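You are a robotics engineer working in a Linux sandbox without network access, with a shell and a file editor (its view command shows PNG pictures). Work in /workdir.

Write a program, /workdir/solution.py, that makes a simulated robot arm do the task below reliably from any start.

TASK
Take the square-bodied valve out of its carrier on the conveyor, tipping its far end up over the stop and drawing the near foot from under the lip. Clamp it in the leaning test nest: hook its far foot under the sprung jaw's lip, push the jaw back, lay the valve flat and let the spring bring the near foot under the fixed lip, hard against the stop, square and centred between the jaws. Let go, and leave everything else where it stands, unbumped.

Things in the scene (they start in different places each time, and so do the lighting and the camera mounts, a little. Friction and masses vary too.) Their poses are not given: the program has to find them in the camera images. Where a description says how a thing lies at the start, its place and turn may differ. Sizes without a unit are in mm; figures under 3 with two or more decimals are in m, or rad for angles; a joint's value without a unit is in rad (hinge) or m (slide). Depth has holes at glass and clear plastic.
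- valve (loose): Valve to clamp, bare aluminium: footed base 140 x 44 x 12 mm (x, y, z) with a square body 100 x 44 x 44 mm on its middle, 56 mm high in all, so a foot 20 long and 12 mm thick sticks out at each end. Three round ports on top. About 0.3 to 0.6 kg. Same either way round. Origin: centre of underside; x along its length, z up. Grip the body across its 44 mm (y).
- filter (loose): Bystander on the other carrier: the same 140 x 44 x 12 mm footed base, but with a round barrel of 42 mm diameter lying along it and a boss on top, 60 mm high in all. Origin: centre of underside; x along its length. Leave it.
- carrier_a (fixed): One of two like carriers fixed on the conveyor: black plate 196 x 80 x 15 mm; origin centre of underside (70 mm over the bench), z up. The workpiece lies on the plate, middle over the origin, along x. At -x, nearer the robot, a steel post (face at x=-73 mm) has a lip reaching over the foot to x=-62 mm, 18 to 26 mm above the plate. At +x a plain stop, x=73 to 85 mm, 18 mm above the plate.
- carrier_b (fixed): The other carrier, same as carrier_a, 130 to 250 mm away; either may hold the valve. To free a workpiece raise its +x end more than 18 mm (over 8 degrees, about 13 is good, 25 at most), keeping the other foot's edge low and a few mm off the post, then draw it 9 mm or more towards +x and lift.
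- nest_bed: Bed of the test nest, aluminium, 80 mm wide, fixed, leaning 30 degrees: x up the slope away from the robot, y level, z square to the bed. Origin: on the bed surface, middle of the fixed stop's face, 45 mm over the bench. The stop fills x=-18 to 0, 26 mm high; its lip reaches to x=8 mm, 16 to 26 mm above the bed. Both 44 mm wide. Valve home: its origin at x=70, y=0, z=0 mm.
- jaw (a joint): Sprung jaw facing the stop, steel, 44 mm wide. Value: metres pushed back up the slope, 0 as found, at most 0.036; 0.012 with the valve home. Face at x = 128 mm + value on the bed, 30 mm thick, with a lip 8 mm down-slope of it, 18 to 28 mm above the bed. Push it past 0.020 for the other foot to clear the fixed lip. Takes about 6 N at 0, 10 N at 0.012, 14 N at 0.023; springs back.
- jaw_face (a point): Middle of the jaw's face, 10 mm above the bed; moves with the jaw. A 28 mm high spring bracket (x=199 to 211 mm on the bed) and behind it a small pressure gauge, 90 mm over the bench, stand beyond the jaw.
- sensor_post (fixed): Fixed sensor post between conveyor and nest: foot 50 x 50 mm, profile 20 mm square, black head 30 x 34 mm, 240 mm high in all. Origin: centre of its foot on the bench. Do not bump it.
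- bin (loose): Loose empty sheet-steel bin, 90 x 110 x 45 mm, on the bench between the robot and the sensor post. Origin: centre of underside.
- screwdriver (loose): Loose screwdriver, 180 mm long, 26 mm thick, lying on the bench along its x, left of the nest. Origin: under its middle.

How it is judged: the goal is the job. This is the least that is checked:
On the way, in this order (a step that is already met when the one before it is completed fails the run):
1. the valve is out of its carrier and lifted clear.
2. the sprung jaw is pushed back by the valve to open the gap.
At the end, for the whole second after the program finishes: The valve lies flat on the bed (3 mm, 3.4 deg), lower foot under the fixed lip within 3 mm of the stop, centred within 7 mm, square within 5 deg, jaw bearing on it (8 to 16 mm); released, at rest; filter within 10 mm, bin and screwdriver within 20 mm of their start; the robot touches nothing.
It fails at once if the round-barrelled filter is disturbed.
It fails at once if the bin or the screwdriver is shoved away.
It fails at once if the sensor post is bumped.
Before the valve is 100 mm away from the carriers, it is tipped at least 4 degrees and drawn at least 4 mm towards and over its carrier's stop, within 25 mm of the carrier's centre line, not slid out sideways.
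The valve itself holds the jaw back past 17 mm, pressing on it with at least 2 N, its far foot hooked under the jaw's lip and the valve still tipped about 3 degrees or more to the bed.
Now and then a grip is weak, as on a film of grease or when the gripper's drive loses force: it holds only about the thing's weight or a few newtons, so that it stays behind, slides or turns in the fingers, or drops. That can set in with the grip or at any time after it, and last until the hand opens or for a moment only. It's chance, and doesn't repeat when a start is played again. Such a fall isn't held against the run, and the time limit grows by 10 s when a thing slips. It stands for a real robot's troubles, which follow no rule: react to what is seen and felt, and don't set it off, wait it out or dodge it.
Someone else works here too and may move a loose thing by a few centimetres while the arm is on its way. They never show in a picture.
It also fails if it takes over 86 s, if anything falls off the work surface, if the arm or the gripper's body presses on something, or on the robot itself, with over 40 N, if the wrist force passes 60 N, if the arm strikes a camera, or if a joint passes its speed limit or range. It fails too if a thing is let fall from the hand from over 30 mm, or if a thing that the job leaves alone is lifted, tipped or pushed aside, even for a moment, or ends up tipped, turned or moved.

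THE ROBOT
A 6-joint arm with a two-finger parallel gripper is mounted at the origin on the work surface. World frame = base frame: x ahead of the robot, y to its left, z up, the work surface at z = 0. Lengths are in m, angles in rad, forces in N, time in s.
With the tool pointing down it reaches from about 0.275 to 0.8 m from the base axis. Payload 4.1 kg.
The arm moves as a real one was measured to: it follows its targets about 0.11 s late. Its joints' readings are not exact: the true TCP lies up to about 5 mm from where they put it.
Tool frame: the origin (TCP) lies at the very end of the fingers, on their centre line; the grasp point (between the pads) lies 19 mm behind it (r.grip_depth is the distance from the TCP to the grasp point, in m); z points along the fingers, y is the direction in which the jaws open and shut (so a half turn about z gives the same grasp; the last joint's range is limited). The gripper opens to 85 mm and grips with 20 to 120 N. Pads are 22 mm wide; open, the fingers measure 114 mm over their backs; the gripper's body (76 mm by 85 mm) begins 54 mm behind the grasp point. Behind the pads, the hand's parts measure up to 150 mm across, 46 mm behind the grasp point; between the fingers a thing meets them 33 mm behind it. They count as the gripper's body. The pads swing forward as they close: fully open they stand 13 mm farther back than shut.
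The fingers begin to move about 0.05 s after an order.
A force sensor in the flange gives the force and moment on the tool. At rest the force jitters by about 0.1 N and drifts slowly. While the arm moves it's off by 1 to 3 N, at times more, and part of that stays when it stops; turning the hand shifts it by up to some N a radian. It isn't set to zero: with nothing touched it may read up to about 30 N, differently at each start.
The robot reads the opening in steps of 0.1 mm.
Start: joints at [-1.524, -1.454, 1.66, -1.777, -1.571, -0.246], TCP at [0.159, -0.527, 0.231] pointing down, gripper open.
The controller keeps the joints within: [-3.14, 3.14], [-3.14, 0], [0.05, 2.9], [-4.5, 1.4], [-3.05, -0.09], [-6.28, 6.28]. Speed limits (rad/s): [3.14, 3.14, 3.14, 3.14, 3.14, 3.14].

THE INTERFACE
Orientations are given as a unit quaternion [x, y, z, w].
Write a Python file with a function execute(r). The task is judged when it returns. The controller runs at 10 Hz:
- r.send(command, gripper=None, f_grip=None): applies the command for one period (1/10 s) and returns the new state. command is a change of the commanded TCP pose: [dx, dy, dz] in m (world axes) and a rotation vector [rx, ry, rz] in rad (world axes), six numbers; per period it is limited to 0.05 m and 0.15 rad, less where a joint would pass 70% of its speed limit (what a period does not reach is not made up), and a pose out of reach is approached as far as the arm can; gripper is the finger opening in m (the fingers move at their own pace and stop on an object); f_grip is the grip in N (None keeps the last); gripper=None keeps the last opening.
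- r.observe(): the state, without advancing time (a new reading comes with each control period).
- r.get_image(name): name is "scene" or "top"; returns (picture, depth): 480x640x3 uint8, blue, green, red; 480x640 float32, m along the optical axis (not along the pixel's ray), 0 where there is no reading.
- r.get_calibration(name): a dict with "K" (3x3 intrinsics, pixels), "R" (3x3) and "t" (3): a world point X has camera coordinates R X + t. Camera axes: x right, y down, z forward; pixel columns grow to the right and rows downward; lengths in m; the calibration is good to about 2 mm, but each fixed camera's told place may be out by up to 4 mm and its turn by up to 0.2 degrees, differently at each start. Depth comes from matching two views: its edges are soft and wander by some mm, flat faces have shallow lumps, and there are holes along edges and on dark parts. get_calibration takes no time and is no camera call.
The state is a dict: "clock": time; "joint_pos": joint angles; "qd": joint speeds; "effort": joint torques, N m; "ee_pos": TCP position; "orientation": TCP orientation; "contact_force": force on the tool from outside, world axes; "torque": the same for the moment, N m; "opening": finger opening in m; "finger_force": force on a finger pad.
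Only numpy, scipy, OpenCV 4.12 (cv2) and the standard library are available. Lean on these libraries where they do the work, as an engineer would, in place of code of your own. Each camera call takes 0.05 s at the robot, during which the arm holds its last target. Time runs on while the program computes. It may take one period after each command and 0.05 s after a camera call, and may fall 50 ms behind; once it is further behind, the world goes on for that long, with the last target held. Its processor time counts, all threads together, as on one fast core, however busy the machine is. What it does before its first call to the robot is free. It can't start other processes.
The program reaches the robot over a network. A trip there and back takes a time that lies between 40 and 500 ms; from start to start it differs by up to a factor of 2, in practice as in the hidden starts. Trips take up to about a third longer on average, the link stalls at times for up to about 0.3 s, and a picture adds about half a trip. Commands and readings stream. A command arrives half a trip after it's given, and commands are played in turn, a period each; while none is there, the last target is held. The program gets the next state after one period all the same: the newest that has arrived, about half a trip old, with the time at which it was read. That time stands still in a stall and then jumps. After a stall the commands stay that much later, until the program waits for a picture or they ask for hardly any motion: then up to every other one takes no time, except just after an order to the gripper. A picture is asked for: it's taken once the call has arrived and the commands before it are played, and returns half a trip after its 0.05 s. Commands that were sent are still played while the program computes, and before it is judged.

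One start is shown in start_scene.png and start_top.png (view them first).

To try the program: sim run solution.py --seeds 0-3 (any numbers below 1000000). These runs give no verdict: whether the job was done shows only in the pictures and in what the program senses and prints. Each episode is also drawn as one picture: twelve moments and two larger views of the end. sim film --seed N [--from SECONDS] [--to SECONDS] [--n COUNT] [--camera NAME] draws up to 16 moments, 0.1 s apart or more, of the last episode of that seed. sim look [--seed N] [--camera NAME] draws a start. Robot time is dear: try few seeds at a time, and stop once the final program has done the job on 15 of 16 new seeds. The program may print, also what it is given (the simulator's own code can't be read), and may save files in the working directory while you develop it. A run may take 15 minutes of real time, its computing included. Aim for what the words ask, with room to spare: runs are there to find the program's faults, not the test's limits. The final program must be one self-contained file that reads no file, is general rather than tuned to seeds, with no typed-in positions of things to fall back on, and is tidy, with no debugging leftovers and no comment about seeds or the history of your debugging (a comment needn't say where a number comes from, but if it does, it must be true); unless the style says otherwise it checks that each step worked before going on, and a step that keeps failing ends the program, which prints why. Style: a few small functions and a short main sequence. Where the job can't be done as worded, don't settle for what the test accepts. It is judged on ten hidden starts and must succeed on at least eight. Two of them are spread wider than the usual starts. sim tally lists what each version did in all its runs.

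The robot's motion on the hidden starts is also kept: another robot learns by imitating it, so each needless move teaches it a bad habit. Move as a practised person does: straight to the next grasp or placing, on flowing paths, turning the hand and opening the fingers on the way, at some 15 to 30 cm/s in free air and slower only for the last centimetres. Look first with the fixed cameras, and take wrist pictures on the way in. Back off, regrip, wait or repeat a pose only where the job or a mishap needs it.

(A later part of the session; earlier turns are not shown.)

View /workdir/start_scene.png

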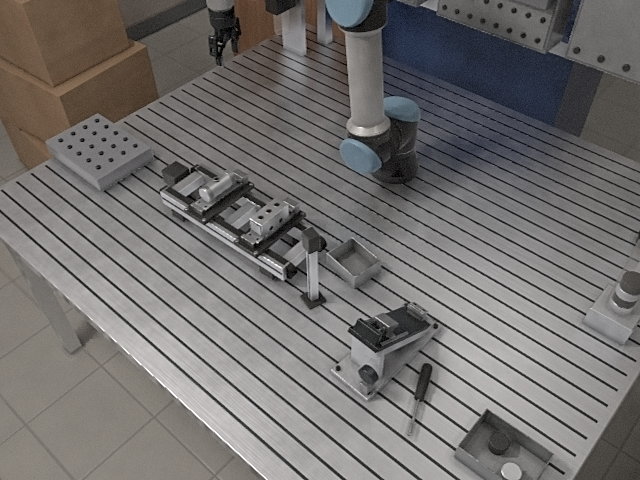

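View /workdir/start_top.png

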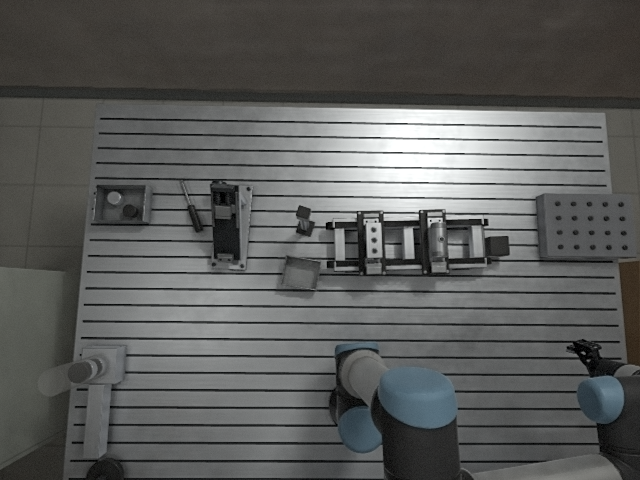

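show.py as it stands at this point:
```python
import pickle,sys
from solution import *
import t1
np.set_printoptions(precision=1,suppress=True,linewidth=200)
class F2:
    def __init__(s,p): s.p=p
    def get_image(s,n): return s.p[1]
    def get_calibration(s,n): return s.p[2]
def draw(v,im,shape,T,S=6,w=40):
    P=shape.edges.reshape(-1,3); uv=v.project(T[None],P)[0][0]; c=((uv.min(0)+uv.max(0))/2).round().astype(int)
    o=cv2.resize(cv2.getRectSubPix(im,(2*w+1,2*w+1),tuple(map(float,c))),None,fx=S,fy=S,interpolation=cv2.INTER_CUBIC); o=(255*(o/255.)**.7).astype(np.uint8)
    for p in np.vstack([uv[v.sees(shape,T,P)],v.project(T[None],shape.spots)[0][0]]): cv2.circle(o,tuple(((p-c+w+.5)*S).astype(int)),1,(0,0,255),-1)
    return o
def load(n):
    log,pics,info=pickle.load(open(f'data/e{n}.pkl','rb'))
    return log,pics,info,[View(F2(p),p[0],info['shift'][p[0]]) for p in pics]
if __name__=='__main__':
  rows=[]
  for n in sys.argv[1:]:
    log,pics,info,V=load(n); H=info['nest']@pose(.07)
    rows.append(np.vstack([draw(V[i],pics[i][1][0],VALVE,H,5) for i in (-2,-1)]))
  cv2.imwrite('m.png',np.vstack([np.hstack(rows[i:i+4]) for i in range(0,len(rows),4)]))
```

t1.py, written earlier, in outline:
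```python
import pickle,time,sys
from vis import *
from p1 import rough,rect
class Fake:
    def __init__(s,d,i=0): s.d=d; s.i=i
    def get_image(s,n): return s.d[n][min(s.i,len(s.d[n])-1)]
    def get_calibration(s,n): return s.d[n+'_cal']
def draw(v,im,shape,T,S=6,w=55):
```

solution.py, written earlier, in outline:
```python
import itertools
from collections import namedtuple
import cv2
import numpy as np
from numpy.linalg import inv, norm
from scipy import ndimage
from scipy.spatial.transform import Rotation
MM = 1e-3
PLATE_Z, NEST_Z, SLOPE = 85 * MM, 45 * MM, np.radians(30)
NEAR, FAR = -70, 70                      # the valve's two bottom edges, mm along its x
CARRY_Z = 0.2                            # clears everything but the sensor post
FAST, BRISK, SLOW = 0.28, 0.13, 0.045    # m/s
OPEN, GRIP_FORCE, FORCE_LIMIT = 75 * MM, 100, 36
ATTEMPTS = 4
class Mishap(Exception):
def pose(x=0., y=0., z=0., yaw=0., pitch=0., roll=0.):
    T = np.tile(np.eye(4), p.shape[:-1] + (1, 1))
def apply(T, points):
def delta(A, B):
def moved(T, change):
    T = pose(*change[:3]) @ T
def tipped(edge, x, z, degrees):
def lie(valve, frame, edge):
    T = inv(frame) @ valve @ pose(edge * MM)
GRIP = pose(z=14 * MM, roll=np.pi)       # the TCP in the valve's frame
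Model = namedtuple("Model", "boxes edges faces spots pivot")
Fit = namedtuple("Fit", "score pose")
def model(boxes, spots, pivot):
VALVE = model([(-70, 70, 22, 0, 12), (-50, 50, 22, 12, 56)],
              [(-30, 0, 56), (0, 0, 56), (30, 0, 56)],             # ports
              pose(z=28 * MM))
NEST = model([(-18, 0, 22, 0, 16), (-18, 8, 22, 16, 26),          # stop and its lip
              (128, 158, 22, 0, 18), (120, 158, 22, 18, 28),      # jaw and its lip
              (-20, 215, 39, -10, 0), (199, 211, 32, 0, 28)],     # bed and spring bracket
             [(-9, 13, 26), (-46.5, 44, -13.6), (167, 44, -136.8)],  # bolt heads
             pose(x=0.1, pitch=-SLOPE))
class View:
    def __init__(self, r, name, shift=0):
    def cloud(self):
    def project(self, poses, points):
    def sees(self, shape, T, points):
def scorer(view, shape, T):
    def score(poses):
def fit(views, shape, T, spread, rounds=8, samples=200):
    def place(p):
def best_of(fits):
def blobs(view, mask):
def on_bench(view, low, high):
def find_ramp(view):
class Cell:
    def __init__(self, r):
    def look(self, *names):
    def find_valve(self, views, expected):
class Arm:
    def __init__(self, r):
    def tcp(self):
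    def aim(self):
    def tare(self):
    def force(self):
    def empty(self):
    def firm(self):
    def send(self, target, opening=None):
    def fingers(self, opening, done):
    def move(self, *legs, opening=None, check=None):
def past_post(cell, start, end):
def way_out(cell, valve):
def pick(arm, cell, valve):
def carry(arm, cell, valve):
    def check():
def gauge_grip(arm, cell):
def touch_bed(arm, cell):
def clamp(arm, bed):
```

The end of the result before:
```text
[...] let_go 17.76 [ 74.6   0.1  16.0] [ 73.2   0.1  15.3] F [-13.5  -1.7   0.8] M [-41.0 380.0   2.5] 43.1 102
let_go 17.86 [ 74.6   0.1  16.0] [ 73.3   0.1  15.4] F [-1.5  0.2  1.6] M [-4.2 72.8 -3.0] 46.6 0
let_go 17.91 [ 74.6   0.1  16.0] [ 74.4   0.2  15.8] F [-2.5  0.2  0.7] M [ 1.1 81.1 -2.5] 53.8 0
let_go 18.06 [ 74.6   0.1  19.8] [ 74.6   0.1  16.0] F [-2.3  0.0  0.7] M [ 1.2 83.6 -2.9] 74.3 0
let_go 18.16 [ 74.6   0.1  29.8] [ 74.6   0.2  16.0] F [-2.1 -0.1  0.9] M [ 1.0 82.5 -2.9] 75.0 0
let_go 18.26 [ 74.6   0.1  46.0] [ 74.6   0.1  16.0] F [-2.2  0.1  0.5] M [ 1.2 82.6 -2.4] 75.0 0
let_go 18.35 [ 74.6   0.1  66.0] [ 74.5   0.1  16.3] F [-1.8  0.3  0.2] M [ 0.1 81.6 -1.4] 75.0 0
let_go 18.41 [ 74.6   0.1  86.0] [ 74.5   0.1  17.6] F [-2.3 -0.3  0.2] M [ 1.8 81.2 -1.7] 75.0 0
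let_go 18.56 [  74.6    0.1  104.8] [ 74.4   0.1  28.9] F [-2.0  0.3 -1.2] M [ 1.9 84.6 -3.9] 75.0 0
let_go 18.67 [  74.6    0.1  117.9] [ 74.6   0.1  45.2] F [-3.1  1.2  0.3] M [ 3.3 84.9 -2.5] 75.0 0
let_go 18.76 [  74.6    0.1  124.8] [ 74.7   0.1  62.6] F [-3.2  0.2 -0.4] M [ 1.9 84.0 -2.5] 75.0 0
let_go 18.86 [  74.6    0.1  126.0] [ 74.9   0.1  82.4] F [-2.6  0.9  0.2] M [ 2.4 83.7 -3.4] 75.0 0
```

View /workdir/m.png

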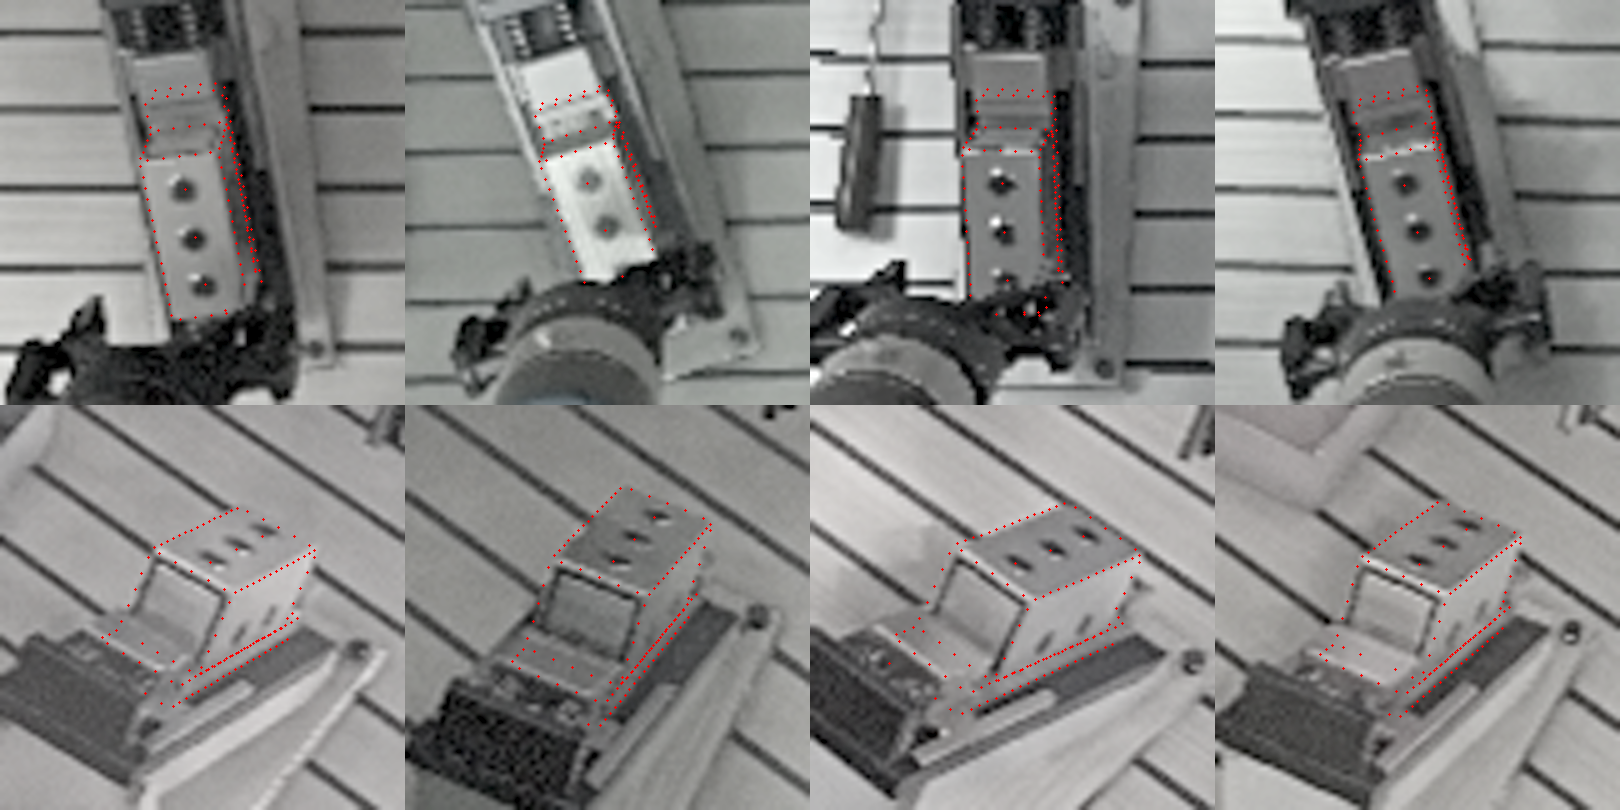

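```bash
cd /workdir; cat > avg.py <<'E'
from show import *
from t1 import Fake
import io,contextlib
def face(v,im,T,o,a,b,ra,rb,s=.00025):
    A,B=np.meshgrid(np.arange(*ra,s),np.arange(rb[1],rb[0],-s))
    P=np.array(o)+A[...,None]*np.array(a)+B[...,None]*np.array(b)
    uv=v.project(T[None],P.reshape(-1,3))[0].reshape(A.shape+(2,))
    g=np.log(cv2.remap(im,uv,None,cv2.INTER_CUBIC).mean(2)+15); return g-np.median(g)
acc={}
for k in range(12):
    d=pickle.load(open(f'data/g{k}.pkl','rb'))
    with contextlib.redirect_stdout(io.StringIO()): c=Cell(Fake(d))
    for n,v in zip(('top','scene'),c.first):
        T=fit([v],VALVE,c.carrier,(2,2,0,.7,0,0)).pose; im=d[n][0][0]
        for nm,args in dict(top=((0,0,.056),(1,0,0),(0,1,0),(-.08,.08),(-.035,.035)),foot=((0,0,.012),(1,0,0),(0,1,0),(-.08,.08),(-.035,.035)),side=((0,.022,0),(1,0,0),(0,0,1),(-.08,.08),(-.005,.065)),end=((.05,0,0),(0,1,0),(0,0,1),(-.08,.08),(-.005,.065))).items():
            acc.setdefault((n,nm),[]).append(face(v,im,T,*args)[:280,:640])
for n in '366_17648 482_17646 474_17647 465_17646'.split():
    log,pics,info,V=load(n); T=info['nest']@pose(.07)
    acc.setdefault(('top','end2'),[]).append(face(V[-1],pics[-1][1][0],T,(.05,0,0),(0,1,0),(0,0,1),(-.08,.08),(-.005,.065))[:280,:640])
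acc['top','end']=acc['top','end2']
o=np.vstack([np.hstack([np.mean(acc[n,nm],0) for n in ('top','scene')]) for nm in ('top','foot','side','end')])
o=cv2.cvtColor(np.clip(128+o*160,0,255).astype(np.uint8),cv2.COLOR_GRAY2BGR)
o[20::40,::40]=(0,0,255); o[21::40,::40]=(0,0,255)
cv2.imwrite('m.png',o)
E
python3 avg.py
```

View /workdir/m.png

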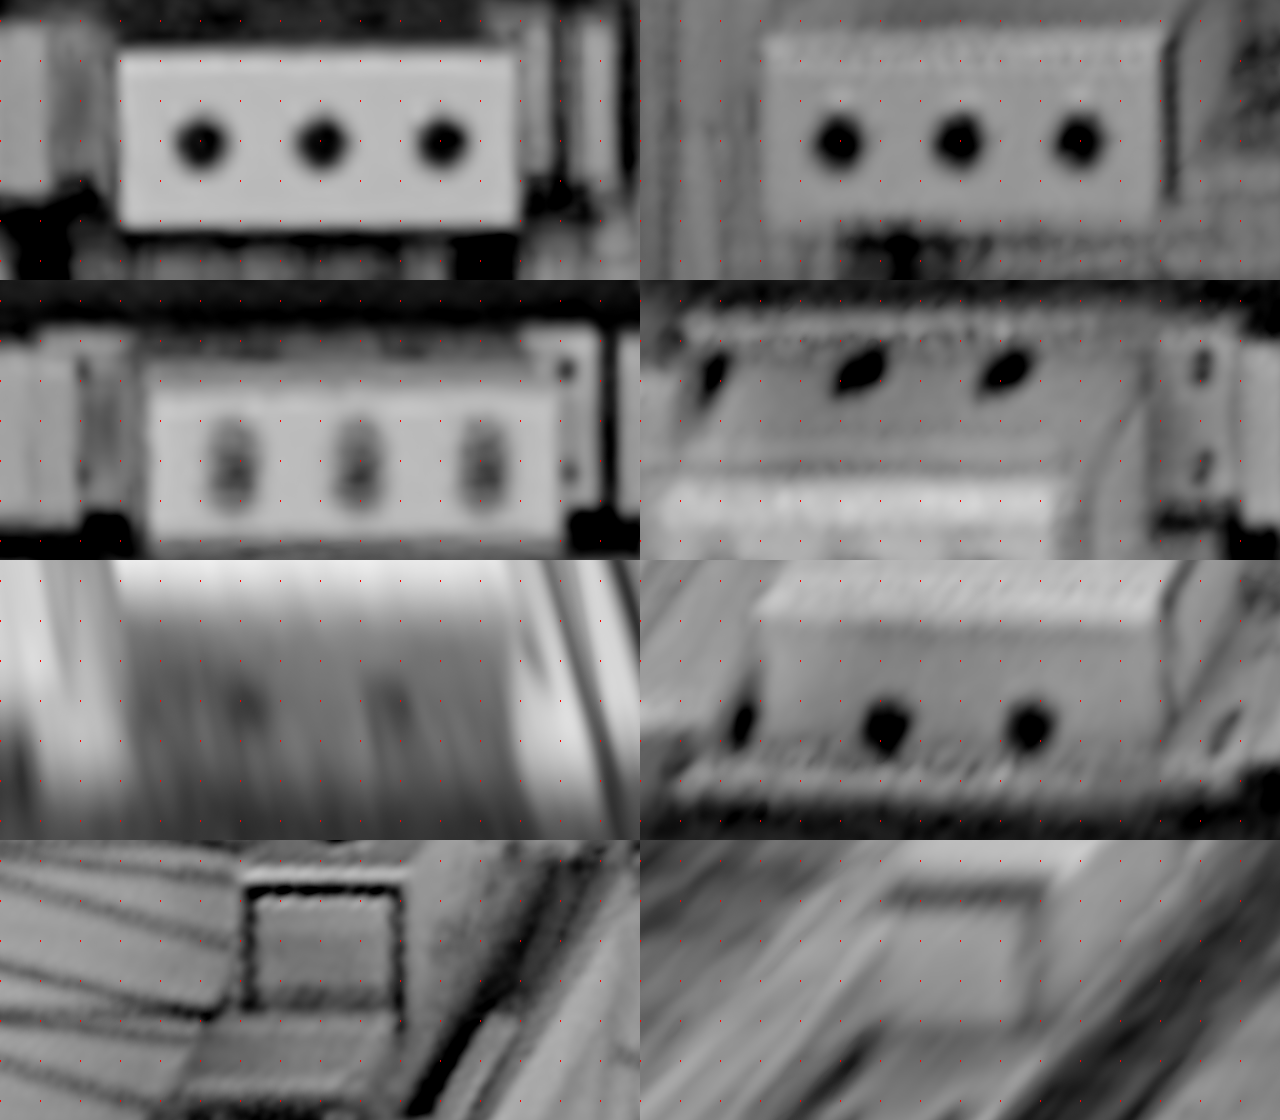

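```bash
cd /workdir; cat > ev.py <<'E'
from show import *
import solution as S, glob, os
def truth(log,info):
    N=info['nest']; i=[k for k,l in enumerate(log) if l[0]=='gauge_'][-1]; hov=log[i][1]; rest=log[i][2]['contact_force']
    for tag,T,s in log[i:]:
        if tag=='touch_' and (s['contact_force']-rest)@N[:3,2]>5:
            return hov,((hov[:3,3]-s['ee_pos'])@N[:3,2])*1e3-.3
D=[]
for f in sorted(glob.glob('data/e*_*.pkl'),key=os.path.getmtime):
    log,pics,info,V=load(f[6:-4])
    if len(V)==7: D.append((info,V,*truth(log,info)))
B=[(-70,70,22,0,12),(-50,50,22,12,56)]; P=[(-30,0,56),(0,0,56),(30,0,56)]
sym=lambda L:[(s*x,y,z) for x,y,z in L for s in (-1,1)]
M=dict(base=P,holes=P+sym([(61,13,12),(18,22,23)]),seam=P+sym([(61,13,12),(18,22,23),(50,8,52),(50,18.5,40)]))
for nm,sp in M.items():
    m=model(B,sp,VALVE.pivot); print(nm); E=[]
    for info,V,hov,h in D:
        aim=hov@inv(GRIP); N=info['nest']
        a=fit(V[3:5],m,aim,(4,4,4,0,0,0),samples=300); b=fit(V[3:5],m,a.pose,(10,2,10,0,10,0),rounds=12,samples=300)
        f=fit(V[5:7],m,N@pose(.07),(8,6,5,4,5,2),rounds=12,samples=300)
        e=lie(a.pose,N,FAR)[:3]-(100,0,h); E.append(e)
        print('  ',e,round(a.score,1),lie(b.pose,N,FAR)-(100,0,h,0,-17),round(b.score,1),'end',lie(f.pose,N,0)-(70,0,0,0,0),round(f.score,1))
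    print(np.mean(E,0),np.std(E,0))
E
OMP_NUM_THREADS=1 OPENBLAS_NUM_THREADS=1 python3 ev.py
```

```text
base
   [-1.4  5.7  1.6] 12.0 [-3.1  5.8 -0.5  0.  -0.2] 12.9 end [ 1.4  2.9  0.8  0.6 -0. ] 20.9
   [-3.3 -0.1 -1.6] 16.8 [-3.1 -0.3 -1.6 -0.  -1.9] 17.9 end [-2.9 -1.9 -0.2 -0.  -1. ] 25.8
   [-1.9  1.7 -1.4] 18.2 [-2.7  1.6 -1.7  0.  -0.7] 18.4 end [-1.6  0.   1.6 -0.2 -2.1] 24.9
   [-2.5 -0.4 -1.1] 17.8 [-4.9 -0.8 -1.8 -0.  -2.5] 17.5 end [-0.3  0.7  1.5 -0.  -0.5] 24.4
[-2.3  1.7 -0.6] [0.7 2.4 1.3]
holes
   [-3.1  7.4 -0.6] 14.7 [-10.2   7.7  -2.7   0.   -8.9] 16.0 end [-0.1  1.6 -0.3  1.3  0.3] 15.9
   [-4.  -1.5 -0.2] 19.6 [ 14.1  -2.1 -13.6  -0.   -1.8] 22.4 end [-5.  -2.9 -0.7 -0.3 -1.5] 26.1
   [-3.   2.6  0.7] 19.8 [-1.5  2.3  1.3  0.   1.6] 20.6 end [-1.4 -0.6  1.2  0.4  1.2] 25.3
   [-2.7  0.6  1.9] 18.5 [-2.4  0.6  2.2 -0.   0.7] 19.3 end [-0.4  0.9  1.4  0.3 -0.8] 25.0
[-3.2  2.3  0.4] [0.5 3.3 0.9]
seam
   [-3.2  7.4 -1.1] 19.8 [-9.6  7.7 -2.1  0.  -8.2] 20.5 end [ 2.5  1.6  1.   1.3 -0. ] 26.5
   [0.5 0.  0.5] 16.1 [-6.3 -1.7 -1.6 -0.  -4.3] 21.3 end [-5.  -2.9 -0.7 -0.3 -1.5] 23.1
   [-0.7  2.8  0.4] 25.4 [-3.2  2.2 -0.6  0.  -1.5] 26.3 end [-1.5 -0.   1.7 -0.  -2. ] 27.7
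   [-1.6  0.5  0.4] 25.2 [-3.5  0.7 -0.3 -0.  -1.8] 24.9 end [ 0.2  0.4  2.2  1.1 -1.4] 30.4
[-1.3  2.7  0. ] [1.3 2.9 0.7]
```

```bash
cd /workdir; python3 - <<'E'
s=open('ev.py').read()
s=s.replace("    m=model(B,sp,VALVE.pivot); print(nm); E=[]","    m0=model(B,sp,VALVE.pivot); print(nm); E=[]; m=m0._replace(boxes=np.vstack([m0.boxes,model([(-20,20,65,14,140),(-40,40,45,85,200)],[],None).boxes]))")
s=s.replace("f=fit(V[5:7],m,","f=fit(V[5:7],m0,").replace("samples=300","samples=NS").replace("D=[]","D=[]; NS=int(sys.argv[1])")
s=s.replace("M=dict(base=P,","M=dict(base=P,side=P+sym([(18,22,23)]),")
open('ev.py','w').write(s)
E
export OMP_NUM_THREADS=1 OPENBLAS_NUM_THREADS=1; python3 ev.py 300; python3 ev.py 2000
cat > s2.py <<'E'
from show import *
rows=[]
for n in sys.argv[1:]:
    log,pics,info,V=load(n); i=[k for k,l in enumerate(log) if l[0]=='gauge_'][-1]; aim=log[i][1]@inv(GRIP)
    T=fit(V[3:5],VALVE,aim,(4,4,4,0,0,0),samples=300).pose
    rows.append(np.vstack([draw(V[i],pics[i][1][0],VALVE,T,5) for i in (3,4)]))
cv2.imwrite('m.png',np.hstack(rows))
E
python3 s2.py 482_17646 465_17646 474_17647 366_17648
```

View /workdir/m.png

```text
base
   [-2.3  5.9 -1.3] 7.0 [-0.6  6.   1.5  0.   3.7] 8.2 end [ 1.4  2.9  0.8  0.6 -0. ] 20.9
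   [-3.7 -0.2 -2.1] 9.7 [-4.8 -0.5 -2.6 -0.  -0.7] 10.0 end [-2.9 -1.9 -0.2 -0.  -1. ] 25.8
   [-3.7  1.3 -2.1] 8.9 [0.8 1.9 1.  0.  5.4] 9.4 end [-1.6  0.   1.6 -0.2 -2.1] 24.9
   [-3.3  0.5 -1. ] 9.0 [-4.8  0.9 -1.4 -0.  -2. ] 9.3 end [-0.3  0.7  1.5 -0.  -0.5] 24.4
[-3.3  1.9 -1.6] [0.6 2.4 0.5]
side
   [-2.3  5.9 -1.3] 7.0 [-0.6  6.   1.5  0.   3.7] 8.2 end [1.1 1.9 0.1 1.1 0.2] 21.5
   [-3.7 -0.2 -2.1] 9.7 [-4.8 -0.5 -2.6 -0.  -0.7] 10.0 end [-4.4 -2.9 -0.4 -0.5 -1.5] 28.9
   [-3.7  1.3 -2.1] 8.9 [0.8 1.9 1.  0.  5.4] 9.4 end [-1.6  0.1  1.6 -0.  -2.2] 29.2
   [-3.3  0.5 -1. ] 9.0 [-4.8  0.9 -1.4 -0.  -2. ] 9.3 end [-0.4  0.8  1.5  0.2 -0.3] 29.5
[-3.3  1.9 -1.6] [0.6 2.4 0.5]
holes
   [-1.7  6.   0.6] 7.0 [-0.7  5.9  1.5  0.   4.1] 8.7 end [-0.1  1.6 -0.3  1.3  0.3] 15.9
   [-3.9 -1.5 -0.1] 10.1 [ 12.2  -0.3 -13.1  -0.   -3.7] 12.3 end [-5.  -2.9 -0.7 -0.3 -1.5] 26.1
   [-3.5  2.6  0.6] 10.0 [ 11.3   2.7 -14.    0.   -4.6] 12.3 end [-1.4 -0.6  1.2  0.4  1.2] 25.3
   [-3.1  0.6  2. ] 9.1 [ 13.3   2.7 -12.6  -0.   -6.2] 11.5 end [-0.4  0.9  1.4  0.3 -0.8] 25.0
[-3.   1.9  0.7] [0.8 2.8 0.8]
seam
   [-3.   7.2 -1.1] 11.0 [-3.2  7.3 -1.2  0.  -0.6] 11.8 end [ 2.5  1.6  1.   1.3 -0. ] 26.5
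   [0.5 0.  0.3] 7.8 [  8.6  -1.3 -19.   -0.  -11.5] 8.8 end [-5.  -2.9 -0.7 -0.3 -1.5] 23.1
   [-2.9  2.1 -0.7] 14.6 [ 14.2   2.5 -12.4   0.   -0.1] 14.1 end [-1.5 -0.   1.7 -0.  -2. ] 27.7
   [-1.9  0.5 -0.1] 14.8 [-3.7  0.5 -0.6 -0.  -1.9] 16.1 end [ 0.2  0.4  2.2  1.1 -1.4] 30.4
[-1.8  2.5 -0.4] [1.4 2.8 0.6]
base
   [-2.2  5.9 -1.3] 7.0 [-1.1  5.7  0.2  0.   2.8] 8.2 end [ 1.4  2.8  0.8  0.6 -0.1] 20.5
   [-3.7 -0.2 -2. ] 9.7 [-4.8 -0.5 -2.6 -0.  -0.6] 10.0 end [-2.9 -1.9 -0.2 -0.1 -1. ] 25.7
   [-3.8  1.3 -2.2] 8.9 [0.8 1.8 0.9 0.  5.4] 9.4 end [-1.6 -0.   1.5 -0.2 -2.1] 24.8
   [-2.9  0.3 -0.8] 9.0 [-4.8  0.8 -1.4 -0.  -1.9] 9.3 end [-0.3  0.7  1.5  0.  -0.4] 24.4
[-3.2  1.8 -1.6] [0.6 2.4 0.6]
side
   [-2.2  5.9 -1.3] 7.0 [-1.1  5.7  0.2  0.   2.8] 8.2 end [ 1.   1.1 -0.1  0.6  0.1] 21.9
   [-3.7 -0.2 -2. ] 9.7 [-4.8 -0.5 -2.6 -0.  -0.6] 10.0 end [-4.3 -2.9 -0.4 -0.5 -1.4] 28.8
   [-3.8  1.3 -2.2] 8.9 [0.8 1.8 0.9 0.  5.4] 9.4 end [-1.6  0.1  1.5 -0.  -2.2] 29.2
   [-2.9  0.3 -0.8] 9.0 [-4.8  0.8 -1.4 -0.  -1.9] 9.3 end [-0.4  0.9  1.5  0.2 -0.3] 29.5
[-3.2  1.8 -1.6] [0.6 2.4 0.6]
holes
   [-1.7  6.   0.6] 7.1 [-0.7  5.9  1.5  0.   4.1] 8.7 end [2.3 1.  0.9 0.4 2.6] 18.0
   [-3.8 -1.5 -0.1] 10.1 [ 13.   -0.3 -12.9  -0.   -2.6] 12.1 end [-5.1 -2.9 -0.7 -0.3 -1.6] 26.0
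   [-3.6  2.4  0.1] 10.0 [ 13.8   1.1 -11.4   0.   -1.7] 13.0 end [-1.4 -0.6  1.3  0.4  1.2] 25.3
   [-3.1  0.7  2. ] 9.1 [ 13.    2.4 -12.5  -0.   -5. ] 10.3 end [-0.5  0.8  1.4  0.4 -0.9] 25.0
[-3.   1.9  0.7] [0.8 2.7 0.8]
seam
   [-3.   7.2 -1.2] 11.0 [-3.3  7.3 -1.2  0.  -0.7] 11.8 end [2.6 1.7 1.  1.3 0.1] 26.5
   [0.5 0.1 0.3] 7.8 [  8.7  -1.3 -18.9  -0.  -11.5] 8.8 end [-5.1 -2.8 -0.7 -0.3 -1.5] 23.4
   [-2.9  2.2 -0.6] 14.6 [  6.8   3.3 -15.6   0.  -10.9] 13.6 end [-1.5 -0.1  1.7 -0.1 -2. ] 27.7
   [-1.9  0.5 -0.1] 14.8 [-3.6  0.5 -0.5 -0.  -1.8] 16.1 end [ 0.2  0.4  2.2  1.1 -1.3] 30.4
[-1.8  2.5 -0.4] [1.4 2.8 0.6]
```

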